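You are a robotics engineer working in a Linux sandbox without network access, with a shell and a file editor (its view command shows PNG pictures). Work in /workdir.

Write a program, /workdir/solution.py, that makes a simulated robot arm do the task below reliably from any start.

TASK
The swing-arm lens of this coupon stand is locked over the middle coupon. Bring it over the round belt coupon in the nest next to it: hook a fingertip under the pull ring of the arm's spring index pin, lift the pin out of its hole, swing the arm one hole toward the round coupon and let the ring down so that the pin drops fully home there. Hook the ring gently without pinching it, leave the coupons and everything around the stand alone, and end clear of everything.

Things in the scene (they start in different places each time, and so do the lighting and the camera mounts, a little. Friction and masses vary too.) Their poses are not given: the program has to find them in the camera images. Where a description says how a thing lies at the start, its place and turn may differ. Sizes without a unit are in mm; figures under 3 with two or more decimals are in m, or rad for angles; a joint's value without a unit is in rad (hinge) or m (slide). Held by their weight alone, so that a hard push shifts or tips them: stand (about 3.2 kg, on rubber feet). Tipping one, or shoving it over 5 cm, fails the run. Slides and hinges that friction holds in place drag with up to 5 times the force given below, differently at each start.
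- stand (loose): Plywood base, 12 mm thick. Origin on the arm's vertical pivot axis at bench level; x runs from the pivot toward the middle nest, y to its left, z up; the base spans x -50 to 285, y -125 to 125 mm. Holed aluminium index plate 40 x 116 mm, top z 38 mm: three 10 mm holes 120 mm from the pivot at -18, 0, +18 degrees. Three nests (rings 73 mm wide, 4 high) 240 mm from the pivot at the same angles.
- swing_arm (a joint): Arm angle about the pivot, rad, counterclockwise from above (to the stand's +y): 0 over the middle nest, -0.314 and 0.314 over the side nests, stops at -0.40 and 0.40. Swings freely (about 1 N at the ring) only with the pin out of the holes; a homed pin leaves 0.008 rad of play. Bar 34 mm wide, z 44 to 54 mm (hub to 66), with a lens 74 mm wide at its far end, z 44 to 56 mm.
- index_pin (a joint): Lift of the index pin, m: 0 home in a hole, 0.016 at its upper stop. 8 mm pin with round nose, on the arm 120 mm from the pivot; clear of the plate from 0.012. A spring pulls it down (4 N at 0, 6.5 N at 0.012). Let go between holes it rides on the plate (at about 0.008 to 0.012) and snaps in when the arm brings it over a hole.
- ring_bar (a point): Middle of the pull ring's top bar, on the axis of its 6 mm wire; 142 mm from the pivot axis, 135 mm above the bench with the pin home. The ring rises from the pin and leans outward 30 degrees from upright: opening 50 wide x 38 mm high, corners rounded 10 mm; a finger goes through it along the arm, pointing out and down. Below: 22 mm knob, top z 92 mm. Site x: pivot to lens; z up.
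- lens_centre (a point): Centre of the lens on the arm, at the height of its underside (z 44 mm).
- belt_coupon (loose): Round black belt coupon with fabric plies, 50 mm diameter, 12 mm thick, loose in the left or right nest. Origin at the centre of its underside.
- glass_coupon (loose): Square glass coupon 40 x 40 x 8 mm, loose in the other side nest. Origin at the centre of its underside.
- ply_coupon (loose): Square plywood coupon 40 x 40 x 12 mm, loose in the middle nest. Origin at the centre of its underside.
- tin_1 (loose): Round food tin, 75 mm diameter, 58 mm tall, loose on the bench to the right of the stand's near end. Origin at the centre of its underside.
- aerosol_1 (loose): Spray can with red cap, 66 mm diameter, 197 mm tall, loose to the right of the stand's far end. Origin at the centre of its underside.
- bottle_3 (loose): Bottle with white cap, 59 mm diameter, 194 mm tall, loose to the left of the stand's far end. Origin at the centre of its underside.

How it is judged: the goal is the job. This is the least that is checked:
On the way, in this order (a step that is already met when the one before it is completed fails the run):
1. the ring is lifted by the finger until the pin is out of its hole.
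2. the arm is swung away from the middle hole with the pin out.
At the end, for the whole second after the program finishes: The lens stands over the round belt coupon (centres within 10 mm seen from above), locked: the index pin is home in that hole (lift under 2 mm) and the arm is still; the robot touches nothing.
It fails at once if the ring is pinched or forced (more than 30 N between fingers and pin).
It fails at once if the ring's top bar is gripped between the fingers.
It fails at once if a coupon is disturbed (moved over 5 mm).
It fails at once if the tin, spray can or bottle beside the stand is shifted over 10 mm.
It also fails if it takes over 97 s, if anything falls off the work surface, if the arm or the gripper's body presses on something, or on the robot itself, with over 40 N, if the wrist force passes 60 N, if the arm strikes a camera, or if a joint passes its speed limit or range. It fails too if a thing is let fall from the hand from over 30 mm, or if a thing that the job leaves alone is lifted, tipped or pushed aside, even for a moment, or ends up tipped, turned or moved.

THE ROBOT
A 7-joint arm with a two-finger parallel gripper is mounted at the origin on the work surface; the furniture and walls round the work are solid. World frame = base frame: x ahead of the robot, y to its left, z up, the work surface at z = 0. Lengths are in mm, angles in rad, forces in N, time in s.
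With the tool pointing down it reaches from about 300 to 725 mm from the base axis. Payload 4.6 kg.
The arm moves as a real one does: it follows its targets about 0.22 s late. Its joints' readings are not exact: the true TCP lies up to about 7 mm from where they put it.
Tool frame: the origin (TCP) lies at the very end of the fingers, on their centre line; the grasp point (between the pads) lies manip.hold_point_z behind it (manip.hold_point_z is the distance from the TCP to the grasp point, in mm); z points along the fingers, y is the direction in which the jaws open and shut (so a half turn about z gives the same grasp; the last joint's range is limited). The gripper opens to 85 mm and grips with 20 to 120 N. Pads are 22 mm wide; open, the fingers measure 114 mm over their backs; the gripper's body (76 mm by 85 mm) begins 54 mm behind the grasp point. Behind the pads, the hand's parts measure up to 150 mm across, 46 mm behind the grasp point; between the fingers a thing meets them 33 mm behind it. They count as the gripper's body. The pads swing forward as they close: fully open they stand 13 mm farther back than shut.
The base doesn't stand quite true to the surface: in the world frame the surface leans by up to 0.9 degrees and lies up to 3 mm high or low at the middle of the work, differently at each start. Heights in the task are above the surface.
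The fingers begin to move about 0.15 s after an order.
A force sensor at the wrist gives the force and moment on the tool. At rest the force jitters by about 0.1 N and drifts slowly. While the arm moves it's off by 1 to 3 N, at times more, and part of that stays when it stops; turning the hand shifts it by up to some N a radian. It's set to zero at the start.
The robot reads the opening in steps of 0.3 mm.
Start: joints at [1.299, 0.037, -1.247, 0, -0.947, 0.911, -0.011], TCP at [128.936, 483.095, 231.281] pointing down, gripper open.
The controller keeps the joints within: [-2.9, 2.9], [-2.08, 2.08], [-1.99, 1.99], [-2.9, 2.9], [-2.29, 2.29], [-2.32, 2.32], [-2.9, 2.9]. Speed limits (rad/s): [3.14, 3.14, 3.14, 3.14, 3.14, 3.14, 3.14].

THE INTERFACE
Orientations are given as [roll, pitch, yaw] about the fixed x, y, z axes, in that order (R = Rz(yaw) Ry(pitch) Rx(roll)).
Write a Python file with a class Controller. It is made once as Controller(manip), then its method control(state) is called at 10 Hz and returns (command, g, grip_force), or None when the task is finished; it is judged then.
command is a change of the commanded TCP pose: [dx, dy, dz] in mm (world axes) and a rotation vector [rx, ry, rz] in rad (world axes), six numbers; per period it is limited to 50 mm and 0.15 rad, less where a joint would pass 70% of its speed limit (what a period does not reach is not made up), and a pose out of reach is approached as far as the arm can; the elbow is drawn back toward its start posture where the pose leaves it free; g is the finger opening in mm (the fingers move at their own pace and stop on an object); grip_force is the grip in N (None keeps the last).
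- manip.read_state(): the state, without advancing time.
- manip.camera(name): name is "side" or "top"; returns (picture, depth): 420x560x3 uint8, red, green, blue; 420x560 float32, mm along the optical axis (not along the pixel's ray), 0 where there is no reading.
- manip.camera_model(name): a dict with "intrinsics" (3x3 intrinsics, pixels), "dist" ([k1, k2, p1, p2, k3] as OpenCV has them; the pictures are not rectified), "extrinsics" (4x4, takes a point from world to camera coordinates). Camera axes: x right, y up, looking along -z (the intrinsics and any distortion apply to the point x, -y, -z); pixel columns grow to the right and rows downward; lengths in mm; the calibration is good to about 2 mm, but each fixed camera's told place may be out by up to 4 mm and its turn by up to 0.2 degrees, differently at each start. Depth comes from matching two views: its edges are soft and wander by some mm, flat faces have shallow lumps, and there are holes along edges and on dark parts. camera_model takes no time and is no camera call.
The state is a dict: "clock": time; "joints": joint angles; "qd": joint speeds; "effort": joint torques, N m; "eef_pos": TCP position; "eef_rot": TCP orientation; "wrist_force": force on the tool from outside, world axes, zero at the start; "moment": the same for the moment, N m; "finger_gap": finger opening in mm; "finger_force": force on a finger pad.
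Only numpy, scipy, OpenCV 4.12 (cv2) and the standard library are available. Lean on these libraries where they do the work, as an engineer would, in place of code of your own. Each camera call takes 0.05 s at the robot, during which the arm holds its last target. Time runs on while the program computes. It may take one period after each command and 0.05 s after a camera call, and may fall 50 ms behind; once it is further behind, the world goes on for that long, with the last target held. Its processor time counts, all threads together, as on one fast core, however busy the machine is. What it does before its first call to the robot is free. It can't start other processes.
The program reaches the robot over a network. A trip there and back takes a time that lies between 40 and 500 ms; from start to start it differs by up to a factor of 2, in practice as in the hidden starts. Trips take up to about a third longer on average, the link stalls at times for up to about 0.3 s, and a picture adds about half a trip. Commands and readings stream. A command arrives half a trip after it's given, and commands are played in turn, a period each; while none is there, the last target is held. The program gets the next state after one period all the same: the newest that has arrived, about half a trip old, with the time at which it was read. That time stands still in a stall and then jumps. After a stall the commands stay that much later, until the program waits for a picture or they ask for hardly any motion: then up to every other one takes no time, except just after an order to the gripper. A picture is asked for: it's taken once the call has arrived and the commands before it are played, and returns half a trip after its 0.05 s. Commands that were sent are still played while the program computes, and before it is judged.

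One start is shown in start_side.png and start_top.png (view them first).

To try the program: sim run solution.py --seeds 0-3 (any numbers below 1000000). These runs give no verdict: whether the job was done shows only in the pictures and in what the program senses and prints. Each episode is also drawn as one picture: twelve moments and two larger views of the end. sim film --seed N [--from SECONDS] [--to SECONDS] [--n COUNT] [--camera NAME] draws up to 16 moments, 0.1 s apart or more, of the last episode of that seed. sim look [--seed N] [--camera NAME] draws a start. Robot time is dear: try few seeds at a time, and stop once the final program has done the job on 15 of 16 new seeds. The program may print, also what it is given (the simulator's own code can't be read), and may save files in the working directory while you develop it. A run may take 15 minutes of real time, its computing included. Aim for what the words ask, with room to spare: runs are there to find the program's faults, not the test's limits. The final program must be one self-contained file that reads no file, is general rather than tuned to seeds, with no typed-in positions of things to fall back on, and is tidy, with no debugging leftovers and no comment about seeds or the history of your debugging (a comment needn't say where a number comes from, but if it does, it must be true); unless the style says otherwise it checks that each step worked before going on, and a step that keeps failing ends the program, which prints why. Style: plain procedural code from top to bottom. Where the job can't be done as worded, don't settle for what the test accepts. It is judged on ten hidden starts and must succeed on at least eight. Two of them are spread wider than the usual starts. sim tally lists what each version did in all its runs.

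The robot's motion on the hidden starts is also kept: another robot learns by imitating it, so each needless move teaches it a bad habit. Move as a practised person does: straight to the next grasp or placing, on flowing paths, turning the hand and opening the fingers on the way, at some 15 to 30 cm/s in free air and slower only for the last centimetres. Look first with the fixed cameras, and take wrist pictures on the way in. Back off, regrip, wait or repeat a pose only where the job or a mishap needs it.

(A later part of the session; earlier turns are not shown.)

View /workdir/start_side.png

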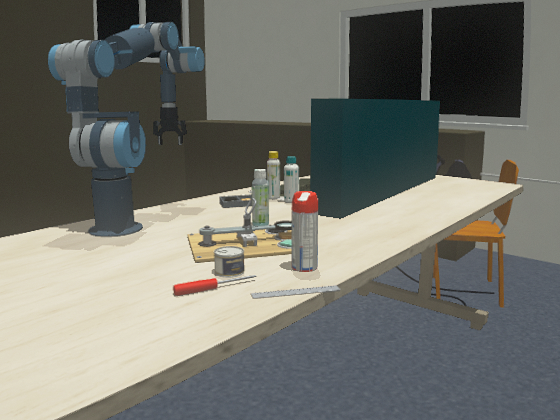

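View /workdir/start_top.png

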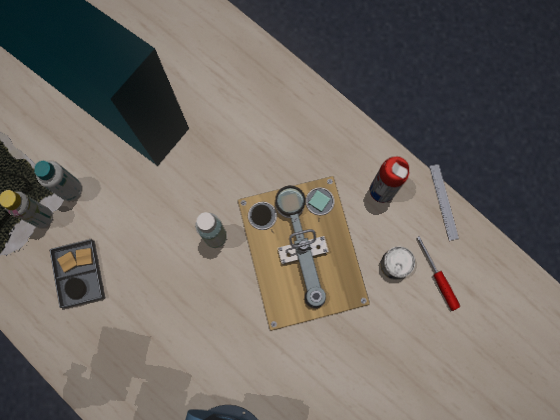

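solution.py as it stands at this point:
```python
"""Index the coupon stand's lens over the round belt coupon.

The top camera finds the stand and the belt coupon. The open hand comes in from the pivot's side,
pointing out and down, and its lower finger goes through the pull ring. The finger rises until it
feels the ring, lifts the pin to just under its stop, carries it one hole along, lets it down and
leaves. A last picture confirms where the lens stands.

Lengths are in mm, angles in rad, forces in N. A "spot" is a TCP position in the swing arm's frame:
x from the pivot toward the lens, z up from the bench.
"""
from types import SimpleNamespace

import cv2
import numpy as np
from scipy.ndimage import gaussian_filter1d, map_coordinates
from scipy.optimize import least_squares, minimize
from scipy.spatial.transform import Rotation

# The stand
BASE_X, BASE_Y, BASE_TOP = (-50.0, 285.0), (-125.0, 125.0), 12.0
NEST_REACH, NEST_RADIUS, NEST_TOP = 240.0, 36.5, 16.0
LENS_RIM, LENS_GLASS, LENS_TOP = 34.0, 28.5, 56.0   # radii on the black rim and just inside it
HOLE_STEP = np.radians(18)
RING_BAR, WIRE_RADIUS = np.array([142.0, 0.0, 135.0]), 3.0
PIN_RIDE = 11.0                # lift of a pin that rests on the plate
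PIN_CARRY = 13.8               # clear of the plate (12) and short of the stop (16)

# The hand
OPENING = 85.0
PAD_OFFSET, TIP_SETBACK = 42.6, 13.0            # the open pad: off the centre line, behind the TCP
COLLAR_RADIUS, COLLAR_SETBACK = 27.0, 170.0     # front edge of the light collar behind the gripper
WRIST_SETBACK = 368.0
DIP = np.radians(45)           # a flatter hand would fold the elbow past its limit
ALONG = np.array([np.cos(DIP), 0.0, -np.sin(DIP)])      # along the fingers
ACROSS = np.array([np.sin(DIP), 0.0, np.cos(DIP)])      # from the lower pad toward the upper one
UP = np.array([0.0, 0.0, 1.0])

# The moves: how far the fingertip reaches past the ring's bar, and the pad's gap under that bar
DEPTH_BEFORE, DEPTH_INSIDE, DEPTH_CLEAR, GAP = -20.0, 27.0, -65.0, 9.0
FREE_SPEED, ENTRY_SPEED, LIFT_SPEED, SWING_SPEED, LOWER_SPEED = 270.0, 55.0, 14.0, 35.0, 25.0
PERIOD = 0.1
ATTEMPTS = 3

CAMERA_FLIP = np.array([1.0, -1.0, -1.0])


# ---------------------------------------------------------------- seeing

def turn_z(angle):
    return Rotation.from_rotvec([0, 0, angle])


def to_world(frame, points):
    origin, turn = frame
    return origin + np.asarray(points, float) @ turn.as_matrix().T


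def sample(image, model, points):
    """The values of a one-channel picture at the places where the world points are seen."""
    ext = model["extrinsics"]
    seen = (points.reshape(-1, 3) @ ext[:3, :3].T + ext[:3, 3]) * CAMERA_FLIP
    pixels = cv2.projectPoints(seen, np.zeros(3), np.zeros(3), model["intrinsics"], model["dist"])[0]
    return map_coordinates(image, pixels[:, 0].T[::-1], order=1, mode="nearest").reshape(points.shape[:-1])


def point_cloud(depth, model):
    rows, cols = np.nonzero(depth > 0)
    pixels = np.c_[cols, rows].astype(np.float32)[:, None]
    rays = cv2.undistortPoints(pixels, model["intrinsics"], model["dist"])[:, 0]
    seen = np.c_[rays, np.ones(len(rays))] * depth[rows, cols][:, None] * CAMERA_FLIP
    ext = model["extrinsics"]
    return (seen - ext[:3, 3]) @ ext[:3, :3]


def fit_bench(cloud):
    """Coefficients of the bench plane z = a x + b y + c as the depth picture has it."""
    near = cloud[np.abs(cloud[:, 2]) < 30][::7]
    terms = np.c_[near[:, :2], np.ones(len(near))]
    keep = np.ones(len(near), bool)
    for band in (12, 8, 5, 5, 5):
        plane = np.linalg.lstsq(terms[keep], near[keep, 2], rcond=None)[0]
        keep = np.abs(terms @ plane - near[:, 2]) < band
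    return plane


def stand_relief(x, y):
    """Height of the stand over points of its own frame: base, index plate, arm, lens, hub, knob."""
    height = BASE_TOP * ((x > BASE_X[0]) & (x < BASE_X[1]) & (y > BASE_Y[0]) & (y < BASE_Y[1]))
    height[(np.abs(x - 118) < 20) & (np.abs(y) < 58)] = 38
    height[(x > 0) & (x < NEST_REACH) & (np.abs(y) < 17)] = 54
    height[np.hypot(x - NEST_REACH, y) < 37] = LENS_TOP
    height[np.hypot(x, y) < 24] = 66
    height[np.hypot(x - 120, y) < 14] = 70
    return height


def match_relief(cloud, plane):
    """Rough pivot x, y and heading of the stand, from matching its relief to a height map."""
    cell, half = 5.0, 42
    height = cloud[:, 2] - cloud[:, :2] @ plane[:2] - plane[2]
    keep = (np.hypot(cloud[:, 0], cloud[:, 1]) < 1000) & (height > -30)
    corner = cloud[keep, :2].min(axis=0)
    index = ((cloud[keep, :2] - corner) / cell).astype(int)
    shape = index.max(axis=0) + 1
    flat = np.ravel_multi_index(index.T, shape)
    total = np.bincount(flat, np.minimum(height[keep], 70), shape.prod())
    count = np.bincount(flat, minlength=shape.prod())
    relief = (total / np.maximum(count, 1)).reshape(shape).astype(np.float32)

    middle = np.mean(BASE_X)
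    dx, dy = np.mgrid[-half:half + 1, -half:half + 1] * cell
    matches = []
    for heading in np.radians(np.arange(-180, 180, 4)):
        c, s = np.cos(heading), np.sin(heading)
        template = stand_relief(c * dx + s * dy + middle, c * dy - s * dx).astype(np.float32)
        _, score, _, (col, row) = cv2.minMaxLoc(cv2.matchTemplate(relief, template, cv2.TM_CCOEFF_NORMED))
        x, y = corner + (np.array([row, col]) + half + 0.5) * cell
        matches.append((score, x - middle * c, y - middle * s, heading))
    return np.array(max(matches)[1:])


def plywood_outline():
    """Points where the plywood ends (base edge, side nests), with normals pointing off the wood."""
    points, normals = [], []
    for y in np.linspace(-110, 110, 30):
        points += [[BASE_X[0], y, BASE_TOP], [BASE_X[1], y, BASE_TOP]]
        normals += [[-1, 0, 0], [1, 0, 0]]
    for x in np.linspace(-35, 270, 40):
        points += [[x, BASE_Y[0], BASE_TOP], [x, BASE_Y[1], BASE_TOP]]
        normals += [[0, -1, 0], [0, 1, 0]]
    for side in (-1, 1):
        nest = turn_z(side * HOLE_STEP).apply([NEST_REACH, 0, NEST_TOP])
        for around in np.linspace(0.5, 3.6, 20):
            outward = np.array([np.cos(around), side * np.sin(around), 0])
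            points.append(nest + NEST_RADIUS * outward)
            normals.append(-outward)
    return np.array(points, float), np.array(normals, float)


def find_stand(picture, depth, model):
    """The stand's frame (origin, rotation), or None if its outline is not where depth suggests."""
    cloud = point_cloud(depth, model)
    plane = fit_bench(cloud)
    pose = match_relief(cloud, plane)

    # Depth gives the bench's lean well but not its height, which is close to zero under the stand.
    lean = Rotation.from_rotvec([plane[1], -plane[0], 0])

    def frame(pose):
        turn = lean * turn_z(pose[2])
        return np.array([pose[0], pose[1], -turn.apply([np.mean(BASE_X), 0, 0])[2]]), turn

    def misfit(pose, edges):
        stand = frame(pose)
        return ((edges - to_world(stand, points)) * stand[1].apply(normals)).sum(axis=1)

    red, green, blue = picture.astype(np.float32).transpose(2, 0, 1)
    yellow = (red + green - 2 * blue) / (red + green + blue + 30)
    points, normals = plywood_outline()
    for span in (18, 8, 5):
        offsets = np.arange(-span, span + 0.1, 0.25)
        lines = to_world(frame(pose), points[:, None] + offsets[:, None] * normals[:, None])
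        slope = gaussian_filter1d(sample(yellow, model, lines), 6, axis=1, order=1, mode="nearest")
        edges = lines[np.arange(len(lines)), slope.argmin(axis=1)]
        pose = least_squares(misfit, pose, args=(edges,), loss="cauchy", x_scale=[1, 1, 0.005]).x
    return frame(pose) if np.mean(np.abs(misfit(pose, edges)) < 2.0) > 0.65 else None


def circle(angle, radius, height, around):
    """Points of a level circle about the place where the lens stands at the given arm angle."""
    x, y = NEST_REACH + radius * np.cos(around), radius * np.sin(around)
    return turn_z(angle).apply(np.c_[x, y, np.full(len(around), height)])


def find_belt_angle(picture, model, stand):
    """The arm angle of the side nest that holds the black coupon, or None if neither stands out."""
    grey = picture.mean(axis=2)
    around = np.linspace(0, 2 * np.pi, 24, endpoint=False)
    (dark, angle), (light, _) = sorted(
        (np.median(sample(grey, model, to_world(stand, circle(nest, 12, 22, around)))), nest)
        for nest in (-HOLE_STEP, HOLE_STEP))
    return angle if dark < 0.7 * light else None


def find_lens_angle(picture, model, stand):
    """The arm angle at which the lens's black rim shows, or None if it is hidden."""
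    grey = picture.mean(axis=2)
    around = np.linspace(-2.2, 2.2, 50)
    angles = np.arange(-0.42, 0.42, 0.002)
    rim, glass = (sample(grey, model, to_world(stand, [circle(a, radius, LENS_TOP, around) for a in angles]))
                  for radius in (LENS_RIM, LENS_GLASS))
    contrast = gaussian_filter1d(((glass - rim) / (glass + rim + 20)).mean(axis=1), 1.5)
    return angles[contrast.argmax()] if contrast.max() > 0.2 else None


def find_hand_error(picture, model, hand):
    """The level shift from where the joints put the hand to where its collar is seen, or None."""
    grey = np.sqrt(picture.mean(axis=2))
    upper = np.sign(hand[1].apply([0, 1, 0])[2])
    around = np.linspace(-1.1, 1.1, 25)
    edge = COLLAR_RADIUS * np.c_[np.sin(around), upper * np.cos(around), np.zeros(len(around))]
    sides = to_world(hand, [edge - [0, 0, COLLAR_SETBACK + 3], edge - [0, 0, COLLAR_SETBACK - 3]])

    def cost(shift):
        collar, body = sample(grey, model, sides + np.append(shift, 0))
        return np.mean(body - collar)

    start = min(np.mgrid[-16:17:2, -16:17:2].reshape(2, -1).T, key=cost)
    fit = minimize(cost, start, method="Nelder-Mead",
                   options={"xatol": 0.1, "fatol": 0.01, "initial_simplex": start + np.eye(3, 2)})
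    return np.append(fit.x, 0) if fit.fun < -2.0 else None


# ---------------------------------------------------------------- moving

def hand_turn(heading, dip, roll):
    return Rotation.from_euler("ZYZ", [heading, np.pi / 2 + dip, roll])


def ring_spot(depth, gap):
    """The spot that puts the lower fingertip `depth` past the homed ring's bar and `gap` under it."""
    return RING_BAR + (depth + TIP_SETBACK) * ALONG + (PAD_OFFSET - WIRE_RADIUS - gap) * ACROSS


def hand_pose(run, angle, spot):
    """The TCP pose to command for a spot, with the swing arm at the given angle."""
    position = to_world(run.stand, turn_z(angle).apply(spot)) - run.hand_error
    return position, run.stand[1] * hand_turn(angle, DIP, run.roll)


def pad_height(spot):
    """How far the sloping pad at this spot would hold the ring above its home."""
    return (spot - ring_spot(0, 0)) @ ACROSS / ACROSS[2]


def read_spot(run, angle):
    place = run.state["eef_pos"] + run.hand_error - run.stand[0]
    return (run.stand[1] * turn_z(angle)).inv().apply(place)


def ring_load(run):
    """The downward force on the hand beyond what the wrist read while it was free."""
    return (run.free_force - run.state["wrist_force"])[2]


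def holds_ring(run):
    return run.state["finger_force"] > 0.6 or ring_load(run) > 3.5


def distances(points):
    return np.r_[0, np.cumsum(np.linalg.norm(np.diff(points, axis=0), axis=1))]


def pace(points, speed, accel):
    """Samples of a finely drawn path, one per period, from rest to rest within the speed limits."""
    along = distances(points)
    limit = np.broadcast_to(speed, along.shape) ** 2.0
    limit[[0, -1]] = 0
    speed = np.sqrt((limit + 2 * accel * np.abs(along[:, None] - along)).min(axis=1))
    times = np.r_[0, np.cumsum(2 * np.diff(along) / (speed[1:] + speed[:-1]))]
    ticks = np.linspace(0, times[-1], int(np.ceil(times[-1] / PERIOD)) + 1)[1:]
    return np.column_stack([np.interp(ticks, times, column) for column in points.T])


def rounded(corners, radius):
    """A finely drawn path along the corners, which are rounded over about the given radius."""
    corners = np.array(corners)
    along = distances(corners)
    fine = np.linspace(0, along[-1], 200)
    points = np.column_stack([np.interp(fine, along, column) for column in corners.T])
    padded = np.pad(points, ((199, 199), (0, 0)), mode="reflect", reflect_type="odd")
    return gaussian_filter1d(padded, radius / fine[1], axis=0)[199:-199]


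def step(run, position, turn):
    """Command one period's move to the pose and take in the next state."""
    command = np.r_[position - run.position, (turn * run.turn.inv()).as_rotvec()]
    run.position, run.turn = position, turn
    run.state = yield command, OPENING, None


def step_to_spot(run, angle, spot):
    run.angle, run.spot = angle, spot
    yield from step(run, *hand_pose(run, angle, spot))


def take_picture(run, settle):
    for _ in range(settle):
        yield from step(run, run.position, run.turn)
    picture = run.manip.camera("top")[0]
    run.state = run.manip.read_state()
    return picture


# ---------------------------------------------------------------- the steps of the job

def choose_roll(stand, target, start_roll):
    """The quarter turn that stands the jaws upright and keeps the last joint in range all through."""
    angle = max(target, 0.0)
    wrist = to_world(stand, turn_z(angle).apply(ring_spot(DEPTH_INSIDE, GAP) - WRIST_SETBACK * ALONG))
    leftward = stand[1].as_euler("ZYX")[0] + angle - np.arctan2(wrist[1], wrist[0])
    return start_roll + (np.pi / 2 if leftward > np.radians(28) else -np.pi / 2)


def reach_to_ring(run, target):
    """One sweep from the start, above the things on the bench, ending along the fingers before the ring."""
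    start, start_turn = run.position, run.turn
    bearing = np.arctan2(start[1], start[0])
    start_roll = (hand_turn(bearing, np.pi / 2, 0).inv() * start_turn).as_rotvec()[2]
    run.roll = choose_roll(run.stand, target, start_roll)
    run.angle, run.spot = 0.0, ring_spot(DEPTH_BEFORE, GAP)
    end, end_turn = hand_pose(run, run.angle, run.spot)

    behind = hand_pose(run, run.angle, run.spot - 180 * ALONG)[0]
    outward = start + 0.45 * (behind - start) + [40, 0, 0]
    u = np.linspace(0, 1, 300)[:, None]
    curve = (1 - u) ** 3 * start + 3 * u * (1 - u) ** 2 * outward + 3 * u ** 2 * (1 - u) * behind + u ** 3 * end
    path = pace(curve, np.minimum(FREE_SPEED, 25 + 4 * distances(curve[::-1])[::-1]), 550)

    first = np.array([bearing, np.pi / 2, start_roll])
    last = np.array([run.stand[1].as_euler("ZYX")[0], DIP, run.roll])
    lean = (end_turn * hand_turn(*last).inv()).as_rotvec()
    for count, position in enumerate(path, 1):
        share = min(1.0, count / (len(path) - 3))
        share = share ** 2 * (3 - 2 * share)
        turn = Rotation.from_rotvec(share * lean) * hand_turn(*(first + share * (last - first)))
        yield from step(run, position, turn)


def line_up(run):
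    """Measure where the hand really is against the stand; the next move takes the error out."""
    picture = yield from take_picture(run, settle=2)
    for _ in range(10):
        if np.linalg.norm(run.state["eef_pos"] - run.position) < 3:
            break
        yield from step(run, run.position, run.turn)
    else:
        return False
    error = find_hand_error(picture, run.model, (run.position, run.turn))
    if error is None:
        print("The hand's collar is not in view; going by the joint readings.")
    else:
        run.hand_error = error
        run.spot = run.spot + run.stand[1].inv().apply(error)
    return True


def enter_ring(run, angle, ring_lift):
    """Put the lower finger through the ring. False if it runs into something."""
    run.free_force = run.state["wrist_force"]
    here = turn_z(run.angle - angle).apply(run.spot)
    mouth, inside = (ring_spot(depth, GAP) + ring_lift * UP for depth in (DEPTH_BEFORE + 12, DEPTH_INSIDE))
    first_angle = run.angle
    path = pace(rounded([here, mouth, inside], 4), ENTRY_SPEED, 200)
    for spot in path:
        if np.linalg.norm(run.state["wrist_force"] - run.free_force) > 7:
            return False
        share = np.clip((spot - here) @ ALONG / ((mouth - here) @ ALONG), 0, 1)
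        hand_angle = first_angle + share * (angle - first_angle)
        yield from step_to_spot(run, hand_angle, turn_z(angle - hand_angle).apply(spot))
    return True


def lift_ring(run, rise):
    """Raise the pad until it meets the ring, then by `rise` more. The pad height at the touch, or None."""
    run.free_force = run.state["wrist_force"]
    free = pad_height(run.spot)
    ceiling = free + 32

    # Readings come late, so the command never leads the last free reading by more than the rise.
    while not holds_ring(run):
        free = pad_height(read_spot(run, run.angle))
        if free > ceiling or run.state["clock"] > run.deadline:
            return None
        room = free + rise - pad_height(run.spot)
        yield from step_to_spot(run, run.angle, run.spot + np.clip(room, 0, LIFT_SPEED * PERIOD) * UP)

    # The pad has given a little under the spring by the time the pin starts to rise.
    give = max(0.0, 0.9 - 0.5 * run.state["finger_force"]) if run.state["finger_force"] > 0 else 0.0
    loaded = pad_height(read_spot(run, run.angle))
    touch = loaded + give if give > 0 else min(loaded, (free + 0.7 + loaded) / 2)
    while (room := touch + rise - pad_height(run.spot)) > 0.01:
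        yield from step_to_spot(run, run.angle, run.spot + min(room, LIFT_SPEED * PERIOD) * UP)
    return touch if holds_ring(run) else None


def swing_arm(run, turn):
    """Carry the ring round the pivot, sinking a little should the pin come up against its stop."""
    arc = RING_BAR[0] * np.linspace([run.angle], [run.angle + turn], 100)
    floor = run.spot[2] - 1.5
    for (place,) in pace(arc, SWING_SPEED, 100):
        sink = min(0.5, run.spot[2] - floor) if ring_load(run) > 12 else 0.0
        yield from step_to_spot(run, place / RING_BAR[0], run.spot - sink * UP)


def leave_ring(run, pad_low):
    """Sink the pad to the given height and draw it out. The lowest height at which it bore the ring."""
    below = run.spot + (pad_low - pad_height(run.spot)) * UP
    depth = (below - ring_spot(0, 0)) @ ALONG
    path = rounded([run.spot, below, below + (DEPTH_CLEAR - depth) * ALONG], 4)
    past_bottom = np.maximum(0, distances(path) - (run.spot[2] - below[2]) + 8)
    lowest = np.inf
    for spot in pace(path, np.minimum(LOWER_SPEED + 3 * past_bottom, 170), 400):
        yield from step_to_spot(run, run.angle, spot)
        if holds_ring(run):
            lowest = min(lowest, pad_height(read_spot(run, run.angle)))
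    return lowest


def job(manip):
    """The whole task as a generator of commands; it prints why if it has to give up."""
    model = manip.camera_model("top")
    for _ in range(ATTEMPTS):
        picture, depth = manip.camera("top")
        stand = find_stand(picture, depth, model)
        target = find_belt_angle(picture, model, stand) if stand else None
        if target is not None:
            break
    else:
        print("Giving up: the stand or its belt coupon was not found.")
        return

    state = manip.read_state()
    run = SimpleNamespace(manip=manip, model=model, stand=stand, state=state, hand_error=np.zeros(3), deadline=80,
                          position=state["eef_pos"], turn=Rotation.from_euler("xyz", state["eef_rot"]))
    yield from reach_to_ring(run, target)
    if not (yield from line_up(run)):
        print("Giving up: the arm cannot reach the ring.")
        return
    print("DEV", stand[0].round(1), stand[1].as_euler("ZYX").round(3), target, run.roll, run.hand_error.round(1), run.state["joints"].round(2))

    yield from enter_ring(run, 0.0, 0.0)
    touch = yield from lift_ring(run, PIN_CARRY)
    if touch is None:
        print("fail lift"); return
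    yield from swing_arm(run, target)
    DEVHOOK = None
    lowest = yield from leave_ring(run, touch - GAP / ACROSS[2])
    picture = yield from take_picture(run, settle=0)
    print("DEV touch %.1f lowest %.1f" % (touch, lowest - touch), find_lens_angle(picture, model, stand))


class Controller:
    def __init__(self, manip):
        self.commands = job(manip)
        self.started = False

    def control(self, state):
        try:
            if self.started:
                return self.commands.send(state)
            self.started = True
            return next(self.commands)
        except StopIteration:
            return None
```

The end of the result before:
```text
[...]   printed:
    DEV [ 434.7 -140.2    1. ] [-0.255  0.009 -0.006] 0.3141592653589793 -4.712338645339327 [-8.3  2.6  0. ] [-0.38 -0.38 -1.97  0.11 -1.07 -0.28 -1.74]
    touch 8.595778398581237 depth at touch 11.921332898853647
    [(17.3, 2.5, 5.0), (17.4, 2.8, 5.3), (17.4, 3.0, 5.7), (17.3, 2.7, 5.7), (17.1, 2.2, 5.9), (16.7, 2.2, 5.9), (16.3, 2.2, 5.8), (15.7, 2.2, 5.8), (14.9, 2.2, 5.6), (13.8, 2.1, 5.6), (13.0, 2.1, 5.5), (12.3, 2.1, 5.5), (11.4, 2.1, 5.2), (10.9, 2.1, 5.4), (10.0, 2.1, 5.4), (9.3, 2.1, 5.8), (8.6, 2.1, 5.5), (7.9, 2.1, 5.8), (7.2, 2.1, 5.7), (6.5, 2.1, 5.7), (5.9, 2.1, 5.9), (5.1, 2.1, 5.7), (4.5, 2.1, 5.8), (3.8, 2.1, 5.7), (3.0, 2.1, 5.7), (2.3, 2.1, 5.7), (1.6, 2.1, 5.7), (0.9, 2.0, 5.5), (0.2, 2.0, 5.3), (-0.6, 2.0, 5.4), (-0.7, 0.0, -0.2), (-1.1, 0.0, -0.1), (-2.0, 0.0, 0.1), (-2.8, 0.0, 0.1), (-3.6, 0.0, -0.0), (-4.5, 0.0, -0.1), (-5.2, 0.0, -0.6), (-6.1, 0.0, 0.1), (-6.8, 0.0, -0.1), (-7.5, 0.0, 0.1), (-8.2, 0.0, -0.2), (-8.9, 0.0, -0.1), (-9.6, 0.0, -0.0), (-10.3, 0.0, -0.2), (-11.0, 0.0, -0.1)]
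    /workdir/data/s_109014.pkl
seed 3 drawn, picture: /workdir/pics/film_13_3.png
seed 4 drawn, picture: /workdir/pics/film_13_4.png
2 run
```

```bash
cd /workdir; python3 - <<'E'
s=open('solution.py').read()
head=s[:s.index("# ---------------------------------------------------------------- moving")]
head=head.replace('''PIN_RIDE = 11.0                # lift of a pin that rests on the plate
PIN_CARRY = 13.8               # clear of the plate (12) and short of the stop (16)
''','''PIN_CARRY = 14.0               # pin lift that clears the plate (12) and is short of the stop (16)
PIN_HALFWAY = 6.5              # pin lift between home and resting on the plate
''').replace('''WRIST_SETBACK = 368.0
''','''WRIST_SETBACK = 368.0          # from the TCP back to the last pitch joint
HAND_DROOP = 4.0               # how much lower than its reading the hand tends to be
''').replace('''DEPTH_BEFORE, DEPTH_INSIDE, DEPTH_CLEAR, GAP = -20.0, 27.0, -65.0, 9.0
''','''DEPTH_BEFORE, DEPTH_MOUTH, DEPTH_INSIDE, DEPTH_CLEAR, GAP = -20.0, -8.0, 28.0, -65.0, 10.0
''').replace('''PERIOD = 0.1
''','''PAD_TOUCH = 0.6                # pad force that means the ring lies on it
BUMP_FORCE, EASE_FORCE, JAM_FORCE = 6.5, 15.0, 21.0     # on the wrist: stray contact, give way, stop
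PERIOD, TURN_PER_PERIOD = 0.1, 0.14
''').replace('''The top camera finds the stand and the belt coupon. The open hand comes in from the pivot's side,
pointing out and down, and its lower finger goes through the pull ring. The finger rises until it
feels the ring, lifts the pin to just under its stop, carries it one hole along, lets it down and
leaves. A last picture confirms where the lens stands.
''','''The top camera finds the stand and the belt coupon. The open hand comes in from the pivot's side,
pointing out and down, is checked against the stand in one more picture, and puts its lower finger
through the pull ring. The finger rises until it feels the ring, lifts the pin to just under its
stop, carries it one hole along, lets it down and leaves. The height at which the ring comes off the
pad tells whether the pin went home, and a last picture where the lens stands.
''').replace('''Lengths are in mm, angles in rad, forces in N. A "spot" is a TCP position in the swing arm's frame:
x from the pivot toward the lens, z up from the bench.
''','''Lengths are in mm, angles in rad, forces in N. A "spot" is a TCP position in the swing arm's frame:
x from the pivot toward the lens, z up from the bench. Whatever moves the robot is a generator that
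yields one command per period.
''')
tail='''# ---------------------------------------------------------------- moving

def hand_turn(heading, dip, roll):
    return Rotation.from_euler("ZYZ", [heading, np.pi / 2 + dip, roll])


def ring_spot(depth, gap):
    """The spot that puts the lower fingertip `depth` past the homed ring's bar and `gap` under it."""
    return RING_BAR + (depth + TIP_SETBACK) * ALONG + (PAD_OFFSET - WIRE_RADIUS - gap) * ACROSS


def pad_height(spot):
    """How far above its home the sloping pad at this spot would hold the ring."""
    return (spot - ring_spot(0, 0)) @ ACROSS / ACROSS[2]


def hand_pose(run, angle, spot):
    """The TCP pose to command for a spot, with the swing arm at the given angle."""
    position = to_world(run.stand, turn_z(angle).apply(spot)) - run.hand_error
    return position, run.stand[1] * hand_turn(angle, DIP, run.roll)


def read_pose(state):
    return state["eef_pos"], Rotation.from_euler("xyz", state["eef_rot"])


def read_place(run):
    """The hand's arm angle and pad height according to the latest reading."""
    x, y, z = run.stand[1].inv().apply(run.state["eef_pos"] + run.hand_error - run.stand[0])
    return np.arctan2(y, x), pad_height(np.array([np.hypot(x, y), 0, z]))


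def contact_force(run):
    return np.linalg.norm(run.state["wrist_force"] - run.free_force)


def holds_ring(run):
    return run.state["finger_force"] > PAD_TOUCH


def distances(points):
    return np.r_[0, np.cumsum(np.linalg.norm(np.diff(points, axis=0), axis=1))]


def pace(points, speed, accel):
    """Samples of a finely drawn path, one per period, from rest to rest within the speed limits."""
    along = distances(points)
    limit = np.broadcast_to(speed, along.shape) ** 2.0
    limit[[0, -1]] = 0
    speed = np.sqrt((limit + 2 * accel * np.abs(along[:, None] - along)).min(axis=1))
    times = np.r_[0, np.cumsum(2 * np.diff(along) / np.maximum(speed[1:] + speed[:-1], 1e-9))]
    ticks = np.linspace(0, times[-1], int(np.ceil(times[-1] / PERIOD)) + 1)[1:]
    return np.column_stack([np.interp(ticks, times, column) for column in points.T])


def rounded(corners, radius=4.0, count=200):
    """A finely drawn path along the corners, which are rounded over about the given radius."""
    corners = np.array(corners)
    along = distances(corners)
    fine = np.linspace(0, along[-1], count)
    points = np.column_stack([np.interp(fine, along, column) for column in corners.T])
    padded = np.pad(points, ((count, count), (0, 0)), mode="reflect", reflect_type="odd")
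    return gaussian_filter1d(padded, radius / fine[1], axis=0)[count:-count]


def step(run, position, turn):
    """Command one period's move toward the pose and take in the next state."""
    twist = (turn * run.turn.inv()).as_rotvec()
    twist *= TURN_PER_PERIOD / max(np.linalg.norm(twist), TURN_PER_PERIOD)
    command = np.r_[position - run.position, twist]
    run.position, run.turn = position, Rotation.from_rotvec(twist) * run.turn
    run.state = yield command, OPENING, None


def step_to_spot(run, angle, spot):
    run.angle, run.spot = angle, spot
    yield from step(run, *hand_pose(run, angle, spot))


def hold(run, periods):
    for _ in range(periods):
        yield from step(run, run.position, run.turn)


def take_picture(run, settle):
    yield from hold(run, settle)
    picture = run.manip.camera("top")[0]
    run.state = run.manip.read_state()
    return picture


# ---------------------------------------------------------------- the steps of the job

def choose_roll(stand, target, start_roll):
    """The quarter turn that stands the jaws upright and keeps the last joint in range all through."""
    angle = max(target, 0.0)
    wrist = to_world(stand, turn_z(angle).apply(ring_spot(DEPTH_INSIDE, GAP) - WRIST_SETBACK * ALONG))
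    leftward = stand[1].as_euler("ZYX")[0] + angle - np.arctan2(wrist[1], wrist[0])
    return start_roll + (np.pi / 2 if leftward > np.radians(28) else -np.pi / 2)


def reach_to_ring(run, target):
    """One sweep from the start, over the things on the bench, ending along the fingers before the ring."""
    start = run.position
    bearing = np.arctan2(start[1], start[0])
    start_roll = (hand_turn(bearing, np.pi / 2, 0).inv() * run.turn).as_rotvec()[2]
    run.roll = choose_roll(run.stand, target, start_roll)
    end, end_turn = hand_pose(run, run.angle, run.spot)

    behind = hand_pose(run, run.angle, run.spot - 180 * ALONG)[0]
    outward = start + 0.45 * (behind - start) + [40, 0, 0]
    u = np.linspace(0, 1, 300)[:, None]
    curve = (1 - u) ** 3 * start + 3 * u * (1 - u) ** 2 * outward + 3 * u ** 2 * (1 - u) * behind + u ** 3 * end
    to_go = distances(curve[::-1])[::-1]
    path = pace(curve, np.minimum(FREE_SPEED, 25 + 4 * to_go), 550)

    first = np.array([bearing, np.pi / 2, start_roll])
    last = np.array([run.stand[1].as_euler("ZYX")[0], DIP, run.roll])
    lean = (end_turn * hand_turn(*last).inv()).as_rotvec()
    for count, position in enumerate(path, 1):
        share = min(1.0, count / (len(path) - 3))
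        share = share ** 2 * (3 - 2 * share)
        turn = Rotation.from_rotvec(share * lean) * hand_turn(*(first + share * (last - first)))
        yield from step(run, position, turn)


def line_up(run):
    """Measure where the hand really is, for the next move to make up. False if it has not arrived."""
    for attempt in range(ATTEMPTS):
        picture = yield from take_picture(run, settle=2 if attempt == 0 else 5)
        position, turn = read_pose(run.state)
        if np.linalg.norm(position - run.position) < 3 and (turn * run.turn.inv()).magnitude() < 0.02:
            break
        # Either the reading is late or the controller has dropped part of the move.
        yield from hold(run, 6)
        goal, goal_turn = run.position, run.turn
        position, turn = run.position, run.turn = read_pose(run.state)
        twist = (goal_turn * turn.inv()).as_rotvec()
        for share in np.linspace(0.1, 1, 10):
            yield from step(run, position + share * (goal - position), Rotation.from_rotvec(share * twist) * turn)
    else:
        return False

    shift = find_hand_shift(picture, run.model, (position + run.hand_error, turn))
    if shift is None:
        print("The hand's collar is not in view; going by the joint readings.")
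    else:
        run.hand_error = run.hand_error + shift
        run.spot = run.spot + (run.stand[1] * turn_z(run.angle)).inv().apply(shift)
    return True


def enter_ring(run, angle, ring_height):
    """Put the lower finger through the ring, which stands at this angle. False if it runs into something."""
    run.free_force = run.state["wrist_force"]
    corners = [np.r_[run.angle * RING_BAR[0], run.spot]]
    corners += [np.r_[angle * RING_BAR[0], ring_spot(depth, GAP) + ring_height * UP]
                for depth in (DEPTH_MOUTH, DEPTH_INSIDE)]
    for point in pace(rounded(corners), ENTRY_SPEED, 200):
        if contact_force(run) > BUMP_FORCE:
            return False
        yield from step_to_spot(run, point[0] / RING_BAR[0], point[1:])
    return True


def raise_pad(run, height):
    """One period's rise toward the given pad height."""
    rise = np.clip(height - pad_height(run.spot), 0, LIFT_SPEED * PERIOD)
    yield from step_to_spot(run, run.angle, run.spot + rise * UP)


def feel_for_ring(run):
    """Raise the pad until it bears the ring. The pad height at which the pin starts to rise, or None."""
    free = pad_height(run.spot)
    for _ in range(60):
        height = read_place(run)[1]
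        if holds_ring(run):
            # The pad gives about a millimetre before it takes the spring's preload.
            give = 0.9 - 0.5 * run.state["finger_force"]
            return height + give if give > 0 else min(height, (free + 0.7 + height) / 2)
        if contact_force(run) > BUMP_FORCE or height > 15:
            return None
        # Readings come late: leading the last free one by no more than the lift keeps the pin off its stop.
        free = height
        yield from raise_pad(run, free + PIN_CARRY)
    return None


def lift_pin(run, home):
    """Lift the pin clear of the plate. False if the ring is not on the pad."""
    while pad_height(run.spot) < home + PIN_CARRY - 0.01:
        yield from raise_pad(run, home + PIN_CARRY)
    for _ in range(12):
        if holds_ring(run):
            return True
        yield from hold(run, 1)
    return False


def swing_arm(run, turn):
    """Carry the ring round the pivot, giving way a little if it binds. False if the arm jams."""
    arc = RING_BAR[0] * np.linspace([run.angle], [run.angle + turn], 100)
    slack, easy_angle = 1.0, run.angle
    for (place,) in pace(arc, SWING_SPEED, 100):
        force = contact_force(run)
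        if force > JAM_FORCE:
            for angle in np.linspace(run.angle, easy_angle, 4)[1:]:
                yield from step_to_spot(run, angle, run.spot)
            return False
        ease = min(slack, 0.35) if force > EASE_FORCE else 0.0
        slack -= ease
        if force <= EASE_FORCE:
            easy_angle = read_place(run)[0]
        yield from step_to_spot(run, place / RING_BAR[0], run.spot - ease * ACROSS)
    return True


def check_swing(run, target):
    """With the pin still up, nudge the arm until the camera shows it over the target hole."""
    for _ in range(ATTEMPTS):
        picture = yield from take_picture(run, settle=4)
        angle = find_lens_angle(picture, run.model, run.stand)
        if angle is None or abs(target - angle) < 0.006:
            return
        if not (yield from swing_arm(run, target - angle)):
            return


def leave_ring(run, home):
    """Let the ring down and draw the finger out. The pin's lift when the ring came off the pad."""
    corners = [run.spot]
    drop = pad_height(run.spot) - (home - GAP / ACROSS[2])
    if drop > 1:
        # Sinking slightly backward keeps the sloping pad from wedging against the bar.
        sink = np.array([-0.12, 0.0, -1.0])
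        corners.append(run.spot - drop * ACROSS[2] / (sink @ ACROSS) * sink)
    depth = (corners[-1] - ring_spot(0, 0)) @ ALONG
    path = rounded(corners + [corners[-1] + (DEPTH_CLEAR - depth) * ALONG])
    unloaded = np.maximum(0, distances(path) - drop + 8)

    heights, loads = [pad_height(run.spot)], [True]
    spots = list(pace(path, np.minimum(LOWER_SPEED + 3 * unloaded, 170), 400))
    for count, spot in enumerate(spots + spots[-1:] * 15):
        if count >= len(spots) and heights[-1] < home - 4:
            break
        yield from step_to_spot(run, run.angle, spot)
        heights.append(read_place(run)[1])
        loads.append(holds_ring(run))
    last = np.flatnonzero(loads)[-1]
    return np.mean(heights[last:last + 2]) - home


def job(manip):
    """The whole task, from the first look to the last; it prints why if it has to give up."""
    model = manip.camera_model("top")
    for _ in range(ATTEMPTS):
        picture, depth = manip.camera("top")
        stand = find_stand(picture, depth, model)
        target = find_belt_angle(picture, model, stand) if stand else None
        if target is not None:
            break
    else:
        print("Giving up: the stand or its belt coupon was not found.")
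        return

    state = manip.read_state()
    position, turn = read_pose(state)
    run = SimpleNamespace(manip=manip, model=model, stand=stand, state=state, position=position, turn=turn,
                          angle=0.0, spot=ring_spot(DEPTH_BEFORE, GAP), hand_error=-HAND_DROOP * UP,
                          roll=None, free_force=None)
    yield from reach_to_ring(run, target)

    angle, home = 0.0, 0.0
    for attempt in range(ATTEMPTS):
        # In the middle hole the pin is surely home; elsewhere the way in must suit it up or down.
        locked = abs(angle) < 0.015
        if locked and not (yield from line_up(run)):
            print("Giving up: the robot cannot bring its hand before the ring.")
            return

        trouble = None
        if not (yield from enter_ring(run, angle, home if locked else home + PIN_HALFWAY)):
            trouble = "the finger ran into something on its way into the ring"
        elif locked:
            touch = yield from feel_for_ring(run)
            if touch is None:
                trouble = "the ring was not felt on the pad"
            else:
                home = touch
        if not trouble and not (yield from lift_pin(run, home)):
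            trouble = "the ring came off the pad"
        if not trouble and not (yield from swing_arm(run, target - angle)):
            trouble = "the swing arm jammed"
        if not trouble and attempt > 0:
            yield from check_swing(run, target)

        pin_lift = yield from leave_ring(run, home)
        picture = yield from take_picture(run, settle=0)
        angle = find_lens_angle(picture, model, stand)
        if angle is None:
            print("Giving up: the lens is not in view, so its place cannot be confirmed.")
            return
        if not trouble and pin_lift < PIN_HALFWAY and abs(angle - target) < 0.03:
            print("Done: the lens is over the belt coupon and the pin is home.")
            return
        print(f"Attempt {attempt + 1} failed: {trouble or 'the pin did not drop into the right hole'}.")
    print("Giving up: the lens could not be locked over the belt coupon.")


class Controller:
    def __init__(self, manip):
        self.commands = job(manip)
        self.started = False

    def control(self, state):
        try:
            if self.started:
                return self.commands.send(state)
            self.started = True
            return next(self.commands)
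        except StopIteration:
            return None
'''
head=head.replace('def find_hand_error','def find_hand_shift').replace('The level shift from where the joints put the hand to where its collar is seen, or None.','The level shift from the given hand pose to where its collar is seen, or None if it is hidden.')
open('solution.py','w').write(head+tail)
E
cat >> wrap.py <<'E'
def _trace(name):
    f=globals()[name]
    def g(run,*a):
        r=yield from f(run,*a)
        print(' ',name,'t=%.1f'%run.state['clock'],None if r is None else np.round(r,1), *((run.stand[0].round(0),run.stand[1].as_euler('ZYX')[0].round(2),run.hand_error.round(1),run.state['joints'].round(2)) if name=='line_up' else ()))
        return r
    globals()[name]=g
for _n in ('line_up','feel_for_ring','leave_ring'): _trace(_n)
_fl=find_lens_angle
def find_lens_angle(*a):
    r=_fl(*a); print('  lens',r and round(r,3)); return r
E
cat > sweep.py <<'E'
import solution as S, numpy as np, ik
from scipy.spatial.transform import Rotation as Rot
from types import SimpleNamespace as NS
from multiprocessing import Pool
def one(a):
    px,py,yaw,side=a
    p,R,_,_=ik.fk(ik.Q0)
    run=NS(stand=(np.array([px,py,0.]),S.turn_z(np.radians(yaw))),position=p,turn=Rot.from_matrix(R),angle=0.,spot=S.ring_spot(-20,10),hand_error=np.array([0,0,-4.]),roll=None)
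    poses=[];tw=0
    for c in S.reach_to_ring(run,side*.314): poses.append((run.position,run.turn));tw=max(tw,np.linalg.norm(c[0][3:]))
    n=len(poses);res=(S.hand_pose(run,0,run.spot)[1]*run.turn.inv()).magnitude()
    for an,sp in [(0,S.ring_spot(28,10)),(0,S.ring_spot(8,-10)),(side*.157,S.ring_spot(8,-10)),(side*.314,S.ring_spot(8,-10)),(side*.314,S.ring_spot(28,10)),(side*.314,S.ring_spot(-65,10))]: poses.append(S.hand_pose(run,an,sp))
    q=ik.Q0;Q=[q];ok=True
    for p,R in poses:
        q,o=ik.ik(q,p,R.as_matrix());Q.append(q);ok&=o
    Q=np.array(Q)
    return a,ok,n,round(tw,3),round(res,3),(np.abs(np.diff(Q[:n+1],axis=0)).max()*10).round(2),np.abs(Q).max(0)[3:]
A=[(px,py,y,s) for px,py in [(350,-70),(350,-210),(420,-140),(490,-70),(490,-210)] for y in (-35,-15,0,15,35) for s in (-1,1)]
with Pool(4) as P:
    for r in P.map(one,A): print(*r)
E
python3 sweep.py
```

```text
(350, -70, -35, -1) True 35 0.055 0.0 1.29 [0.81 1.92 0.91 0.6 ]
(350, -70, -35, 1) True 35 0.055 0.0 1.29 [0.71 1.92 0.91 1.31]
(350, -70, -15, -1) True 34 0.052 0.0 1.32 [0.68 1.95 0.91 1.51]
(350, -70, -15, 1) True 34 0.052 0.0 1.32 [0.56 1.95 0.91 2.41]
(350, -70, 0, -1) True 34 0.051 0.0 1.62 [0.49 1.87 0.91 2.29]
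(350, -70, 0, 1) True 34 0.14 0.0 1.59 [0.76 1.91 0.91 0.96]
(350, -70, 15, -1) True 33 0.134 0.0 1.95 [0.74 1.9  0.91 1.09]
(350, -70, 15, 1) True 33 0.134 0.0 1.95 [0.8  1.9  0.91 0.48]
(350, -70, 35, -1) True 31 0.127 0.0 2.18 [0.81 1.92 0.91 0.44]
(350, -70, 35, 1) True 31 0.127 0.0 2.18 [0.81 1.7  0.91 0.25]
(350, -210, -35, -1) True 40 0.048 0.0 1.39 [0.62 1.64 0.91 1.55]
(350, -210, -35, 1) True 40 0.048 0.0 1.39 [0.49 1.64 0.91 2.29]
(350, -210, -15, -1) True 39 0.045 0.0 1.9 [0.55 1.68 0.91 2.36]
(350, -210, -15, 1) True 39 0.133 0.0 1.9 [0.75 1.68 0.91 0.86]
(350, -210, 0, -1) True 38 0.126 0.0 2.09 [0.73 1.62 0.91 0.97]
(350, -210, 0, 1) True 38 0.126 0.0 2.09 [0.8  1.62 0.91 0.46]
(350, -210, 15, -1) True 37 0.119 0.0 2.19 [0.79 1.52 0.91 0.53]
(350, -210, 15, 1) True 37 0.119 0.0 2.19 [0.8  1.52 0.91 0.2 ]
(350, -210, 35, -1) True 35 0.111 0.0 2.28 [0.8  1.48 0.91 0.31]
(350, -210, 35, 1) True 35 0.111 0.0 2.28 [0.79 1.48 0.91 0.34]
(420, -140, -35, -1) True 39 0.049 0.0 0.82 [0.74 1.42 0.91 1.02]
(420, -140, -35, 1) True 39 0.049 0.0 0.82 [0.49 1.42 0.91 1.68]
(420, -140, -15, -1) True 38 0.046 0.0 1.07 [0.44 1.41 0.91 1.81]
(420, -140, -15, 1) True 38 0.046 0.0 1.07 [0.6  1.41 0.91 2.48]
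(420, -140, 0, -1) True 37 0.047 0.0 1.31 [0.55 1.4  0.91 2.39]
(420, -140, 0, 1) True 37 0.129 0.0 1.32 [0.75 1.4  0.91 0.82]
(420, -140, 15, -1) True 36 0.122 0.0 1.5 [0.73 1.34 0.91 0.92]
(420, -140, 15, 1) True 36 0.122 0.0 1.5 [0.8  1.34 0.91 0.45]
(420, -140, 35, -1) True 35 0.111 0.0 1.64 [0.8  1.27 0.91 0.41]
(420, -140, 35, 1) True 35 0.111 0.0 1.64 [0.8  1.27 0.91 0.17]
(490, -70, -35, -1) True 38 0.051 0.0 0.64 [0.79 1.21 0.91 0.78]
(490, -70, -35, 1) True 38 0.051 0.0 0.64 [0.65 1.21 0.91 1.23]
(490, -70, -15, -1) True 37 0.047 0.0 0.77 [0.62 1.18 0.91 1.36]
(490, -70, -15, 1) True 37 0.047 0.0 0.77 [0.36 1.18 0.91 2.08]
(490, -70, 0, -1) True 37 0.047 0.0 0.95 [0.3  1.17 0.91 1.96]
(490, -70, 0, 1) True 37 0.129 0.0 0.9 [0.65 1.18 0.91 1.21]
(490, -70, 15, -1) True 36 0.05 0.0 1.19 [0.6  1.16 0.91 2.47]
(490, -70, 15, 1) True 36 0.122 0.0 1.05 [0.77 1.17 0.91 0.73]
(490, -70, 35, -1) True 34 0.114 0.0 1.26 [0.78 1.16 0.91 0.68]
(490, -70, 35, 1) True 34 0.114 0.0 1.26 [0.81 1.16 0.91 0.3 ]
(490, -210, -35, -1) True 42 0.045 0.0 0.89 [0.68 1.25 0.91 1.25]
(490, -210, -35, 1) True 42 0.045 0.0 0.89 [0.35 1.25 0.91 1.87]
(490, -210, -15, -1) True 41 0.042 0.0 1.06 [0.32 1.23 0.91 1.95]
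(490, -210, -15, 1) True 41 0.126 0.0 1.06 [0.64 1.24 0.91 1.22]
(490, -210, 0, -1) True 41 0.042 0.0 1.15 [0.6  1.22 0.91 2.46]
(490, -210, 0, 1) True 41 0.116 0.0 1.16 [0.77 1.23 0.91 0.74]
(490, -210, 15, -1) True 40 0.109 0.0 1.26 [0.76 1.23 0.91 0.82]
(490, -210, 15, 1) True 40 0.109 0.0 1.26 [0.82 1.23 0.91 0.4 ]
(490, -210, 35, -1) True 38 0.101 0.0 1.4 [0.82 1.22 0.91 0.37]
(490, -210, 35, 1) True 38 0.101 0.0 1.4 [0.82 1.22 0.91 0.18]
```

```bash
cd /workdir; sed -i 's/(behind - start) + \[40, 0, 0\]/(behind - start) + [70, 0, 0]/' solution.py; python3 sweep.py | awk '{print $9, $5}' | sort -n | tail -3; cat solution.py wrap.py > dev.py; sim run dev.py --seeds 5-10
```

```text
2.05 True
2.13 True
2.13 True
seed 5: stopped at 5.19 s: the program stopped with an error, or used up its computing time (5.19 s, 0.17 s of it while the program computed)
  peaks (forces smoothed over 0.04 s; joint_speed as a share of its limit): {'wrist_N': 0.57, 'joint_speed': 0.37}
  printed:
    Traceback (most recent call last):
      File "/workdir/dev.py", line 561, in control
        r=_C.control(s,st)
      File "/workdir/dev.py", line 536, in control
        return self.commands.send(state)
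               ~~~~~~~~~~~~~~~~~~^^^^^^^
      File "/workdir/dev.py", line 495, in job
        if locked and not (yield from line_up(run)):
                           ^^^^^^^^^^^^^^^^^^^^^^^
      File "/workdir/dev.py", line 570, in g
        print(' ',name,'t=%.1f'%run.state['clock'],None if r is None else np.round(r,1), *((run.stand[0].round(0),run.stand[1].as_euler('ZYX')[0].round(2),run.hand_error.round(1),run.state['joints'].round(2)) if name=='line_up' else ()))
                                                                          ~~~~~~~~^^^^^
    numpy._core._exceptions._UFuncOutputCastingError: Cannot cast ufunc 'multiply' output from dtype('float64') to dtype('bool') with casting rule 'same_kind'
seed 6: stopped at 4.80 s: the program stopped with an error, or used up its computing time (4.8 s, 0.17 s of it while the program computed)
  peaks (forces smoothed over 0.04 s; joint_speed as a share of its limit): {'wrist_N': 1.01, 'joint_speed': 0.36}
  printed:
    Traceback (most recent call last):
      File "/workdir/dev.py", line 561, in control
        r=_C.control(s,st)
      File "/workdir/dev.py", line 536, in control
        return self.commands.send(state)
               ~~~~~~~~~~~~~~~~~~^^^^^^^
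      File "/workdir/dev.py", line 495, in job
        if locked and not (yield from line_up(run)):
                           ^^^^^^^^^^^^^^^^^^^^^^^
      File "/workdir/dev.py", line 570, in g
        print(' ',name,'t=%.1f'%run.state['clock'],None if r is None else np.round(r,1), *((run.stand[0].round(0),run.stand[1].as_euler('ZYX')[0].round(2),run.hand_error.round(1),run.state['joints'].round(2)) if name=='line_up' else ()))
                                                                          ~~~~~~~~^^^^^
    numpy._core._exceptions._UFuncOutputCastingError: Cannot cast ufunc 'multiply' output from dtype('float64') to dtype('bool') with casting rule 'same_kind'
seed 7: stopped at 4.60 s: the program stopped with an error, or used up its computing time (4.6 s, 0.2 s of it while the program computed)
  peaks (forces smoothed over 0.04 s; joint_speed as a share of its limit): {'wrist_N': 1.06, 'joint_speed': 0.3}
  printed:
    Traceback (most recent call last):
      File "/workdir/dev.py", line 561, in control
        r=_C.control(s,st)
      File "/workdir/dev.py", line 536, in control
        return self.commands.send(state)
               ~~~~~~~~~~~~~~~~~~^^^^^^^
      File "/workdir/dev.py", line 495, in job
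        if locked and not (yield from line_up(run)):
                           ^^^^^^^^^^^^^^^^^^^^^^^
      File "/workdir/dev.py", line 570, in g
        print(' ',name,'t=%.1f'%run.state['clock'],None if r is None else np.round(r,1), *((run.stand[0].round(0),run.stand[1].as_euler('ZYX')[0].round(2),run.hand_error.round(1),run.state['joints'].round(2)) if name=='line_up' else ()))
                                                                          ~~~~~~~~^^^^^
    numpy._core._exceptions._UFuncOutputCastingError: Cannot cast ufunc 'multiply' output from dtype('float64') to dtype('bool') with casting rule 'same_kind'
seed 8: stopped at 4.49 s: the program stopped with an error, or used up its computing time (4.49 s, 0.17 s of it while the program computed)
  peaks (forces smoothed over 0.04 s; joint_speed as a share of its limit): {'wrist_N': 0.96, 'joint_speed': 0.37}
  printed:
    Traceback (most recent call last):
      File "/workdir/dev.py", line 561, in control
        r=_C.control(s,st)
      File "/workdir/dev.py", line 536, in control
        return self.commands.send(state)
               ~~~~~~~~~~~~~~~~~~^^^^^^^
      File "/workdir/dev.py", line 495, in job
        if locked and not (yield from line_up(run)):
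                           ^^^^^^^^^^^^^^^^^^^^^^^
      File "/workdir/dev.py", line 570, in g
        print(' ',name,'t=%.1f'%run.state['clock'],None if r is None else np.round(r,1), *((run.stand[0].round(0),run.stand[1].as_euler('ZYX')[0].round(2),run.hand_error.round(1),run.state['joints'].round(2)) if name=='line_up' else ()))
                                                                          ~~~~~~~~^^^^^
    numpy._core._exceptions._UFuncOutputCastingError: Cannot cast ufunc 'multiply' output from dtype('float64') to dtype('bool') with casting rule 'same_kind'
seed 9: stopped at 4.59 s: the program stopped with an error, or used up its computing time (4.59 s, 0.15 s of it while the program computed)
  peaks (forces smoothed over 0.04 s; joint_speed as a share of its limit): {'wrist_N': 0.55, 'joint_speed': 0.49}
  printed:
    Traceback (most recent call last):
      File "/workdir/dev.py", line 561, in control
        r=_C.control(s,st)
      File "/workdir/dev.py", line 536, in control
        return self.commands.send(state)
               ~~~~~~~~~~~~~~~~~~^^^^^^^
      File "/workdir/dev.py", line 495, in job
        if locked and not (yield from line_up(run)):
                           ^^^^^^^^^^^^^^^^^^^^^^^
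      File "/workdir/dev.py", line 570, in g
        print(' ',name,'t=%.1f'%run.state['clock'],None if r is None else np.round(r,1), *((run.stand[0].round(0),run.stand[1].as_euler('ZYX')[0].round(2),run.hand_error.round(1),run.state['joints'].round(2)) if name=='line_up' else ()))
                                                                          ~~~~~~~~^^^^^
    numpy._core._exceptions._UFuncOutputCastingError: Cannot cast ufunc 'multiply' output from dtype('float64') to dtype('bool') with casting rule 'same_kind'
seed 10: stopped at 4.63 s: the program stopped with an error, or used up its computing time (4.63 s, 0.15 s of it while the program computed)
  peaks (forces smoothed over 0.04 s; joint_speed as a share of its limit): {'wrist_N': 0.78, 'joint_speed': 0.27}
  printed:
    Traceback (most recent call last):
      File "/workdir/dev.py", line 561, in control
        r=_C.control(s,st)
      File "/workdir/dev.py", line 536, in control
        return self.commands.send(state)
               ~~~~~~~~~~~~~~~~~~^^^^^^^
      File "/workdir/dev.py", line 495, in job
        if locked and not (yield from line_up(run)):
                           ^^^^^^^^^^^^^^^^^^^^^^^
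      File "/workdir/dev.py", line 570, in g
        print(' ',name,'t=%.1f'%run.state['clock'],None if r is None else np.round(r,1), *((run.stand[0].round(0),run.stand[1].as_euler('ZYX')[0].round(2),run.hand_error.round(1),run.state['joints'].round(2)) if name=='line_up' else ()))
                                                                          ~~~~~~~~^^^^^
    numpy._core._exceptions._UFuncOutputCastingError: Cannot cast ufunc 'multiply' output from dtype('float64') to dtype('bool') with casting rule 'same_kind'
seed 5 drawn, picture: /workdir/pics/film_19_5.png
seed 6 drawn, picture: /workdir/pics/film_19_6.png
seed 7 drawn, picture: /workdir/pics/film_19_7.png
seed 8 drawn, picture: /workdir/pics/film_19_8.png
seed 9 drawn, picture: /workdir/pics/film_19_9.png
seed 10 drawn, picture: /workdir/pics/film_19_10.png
6 run
```

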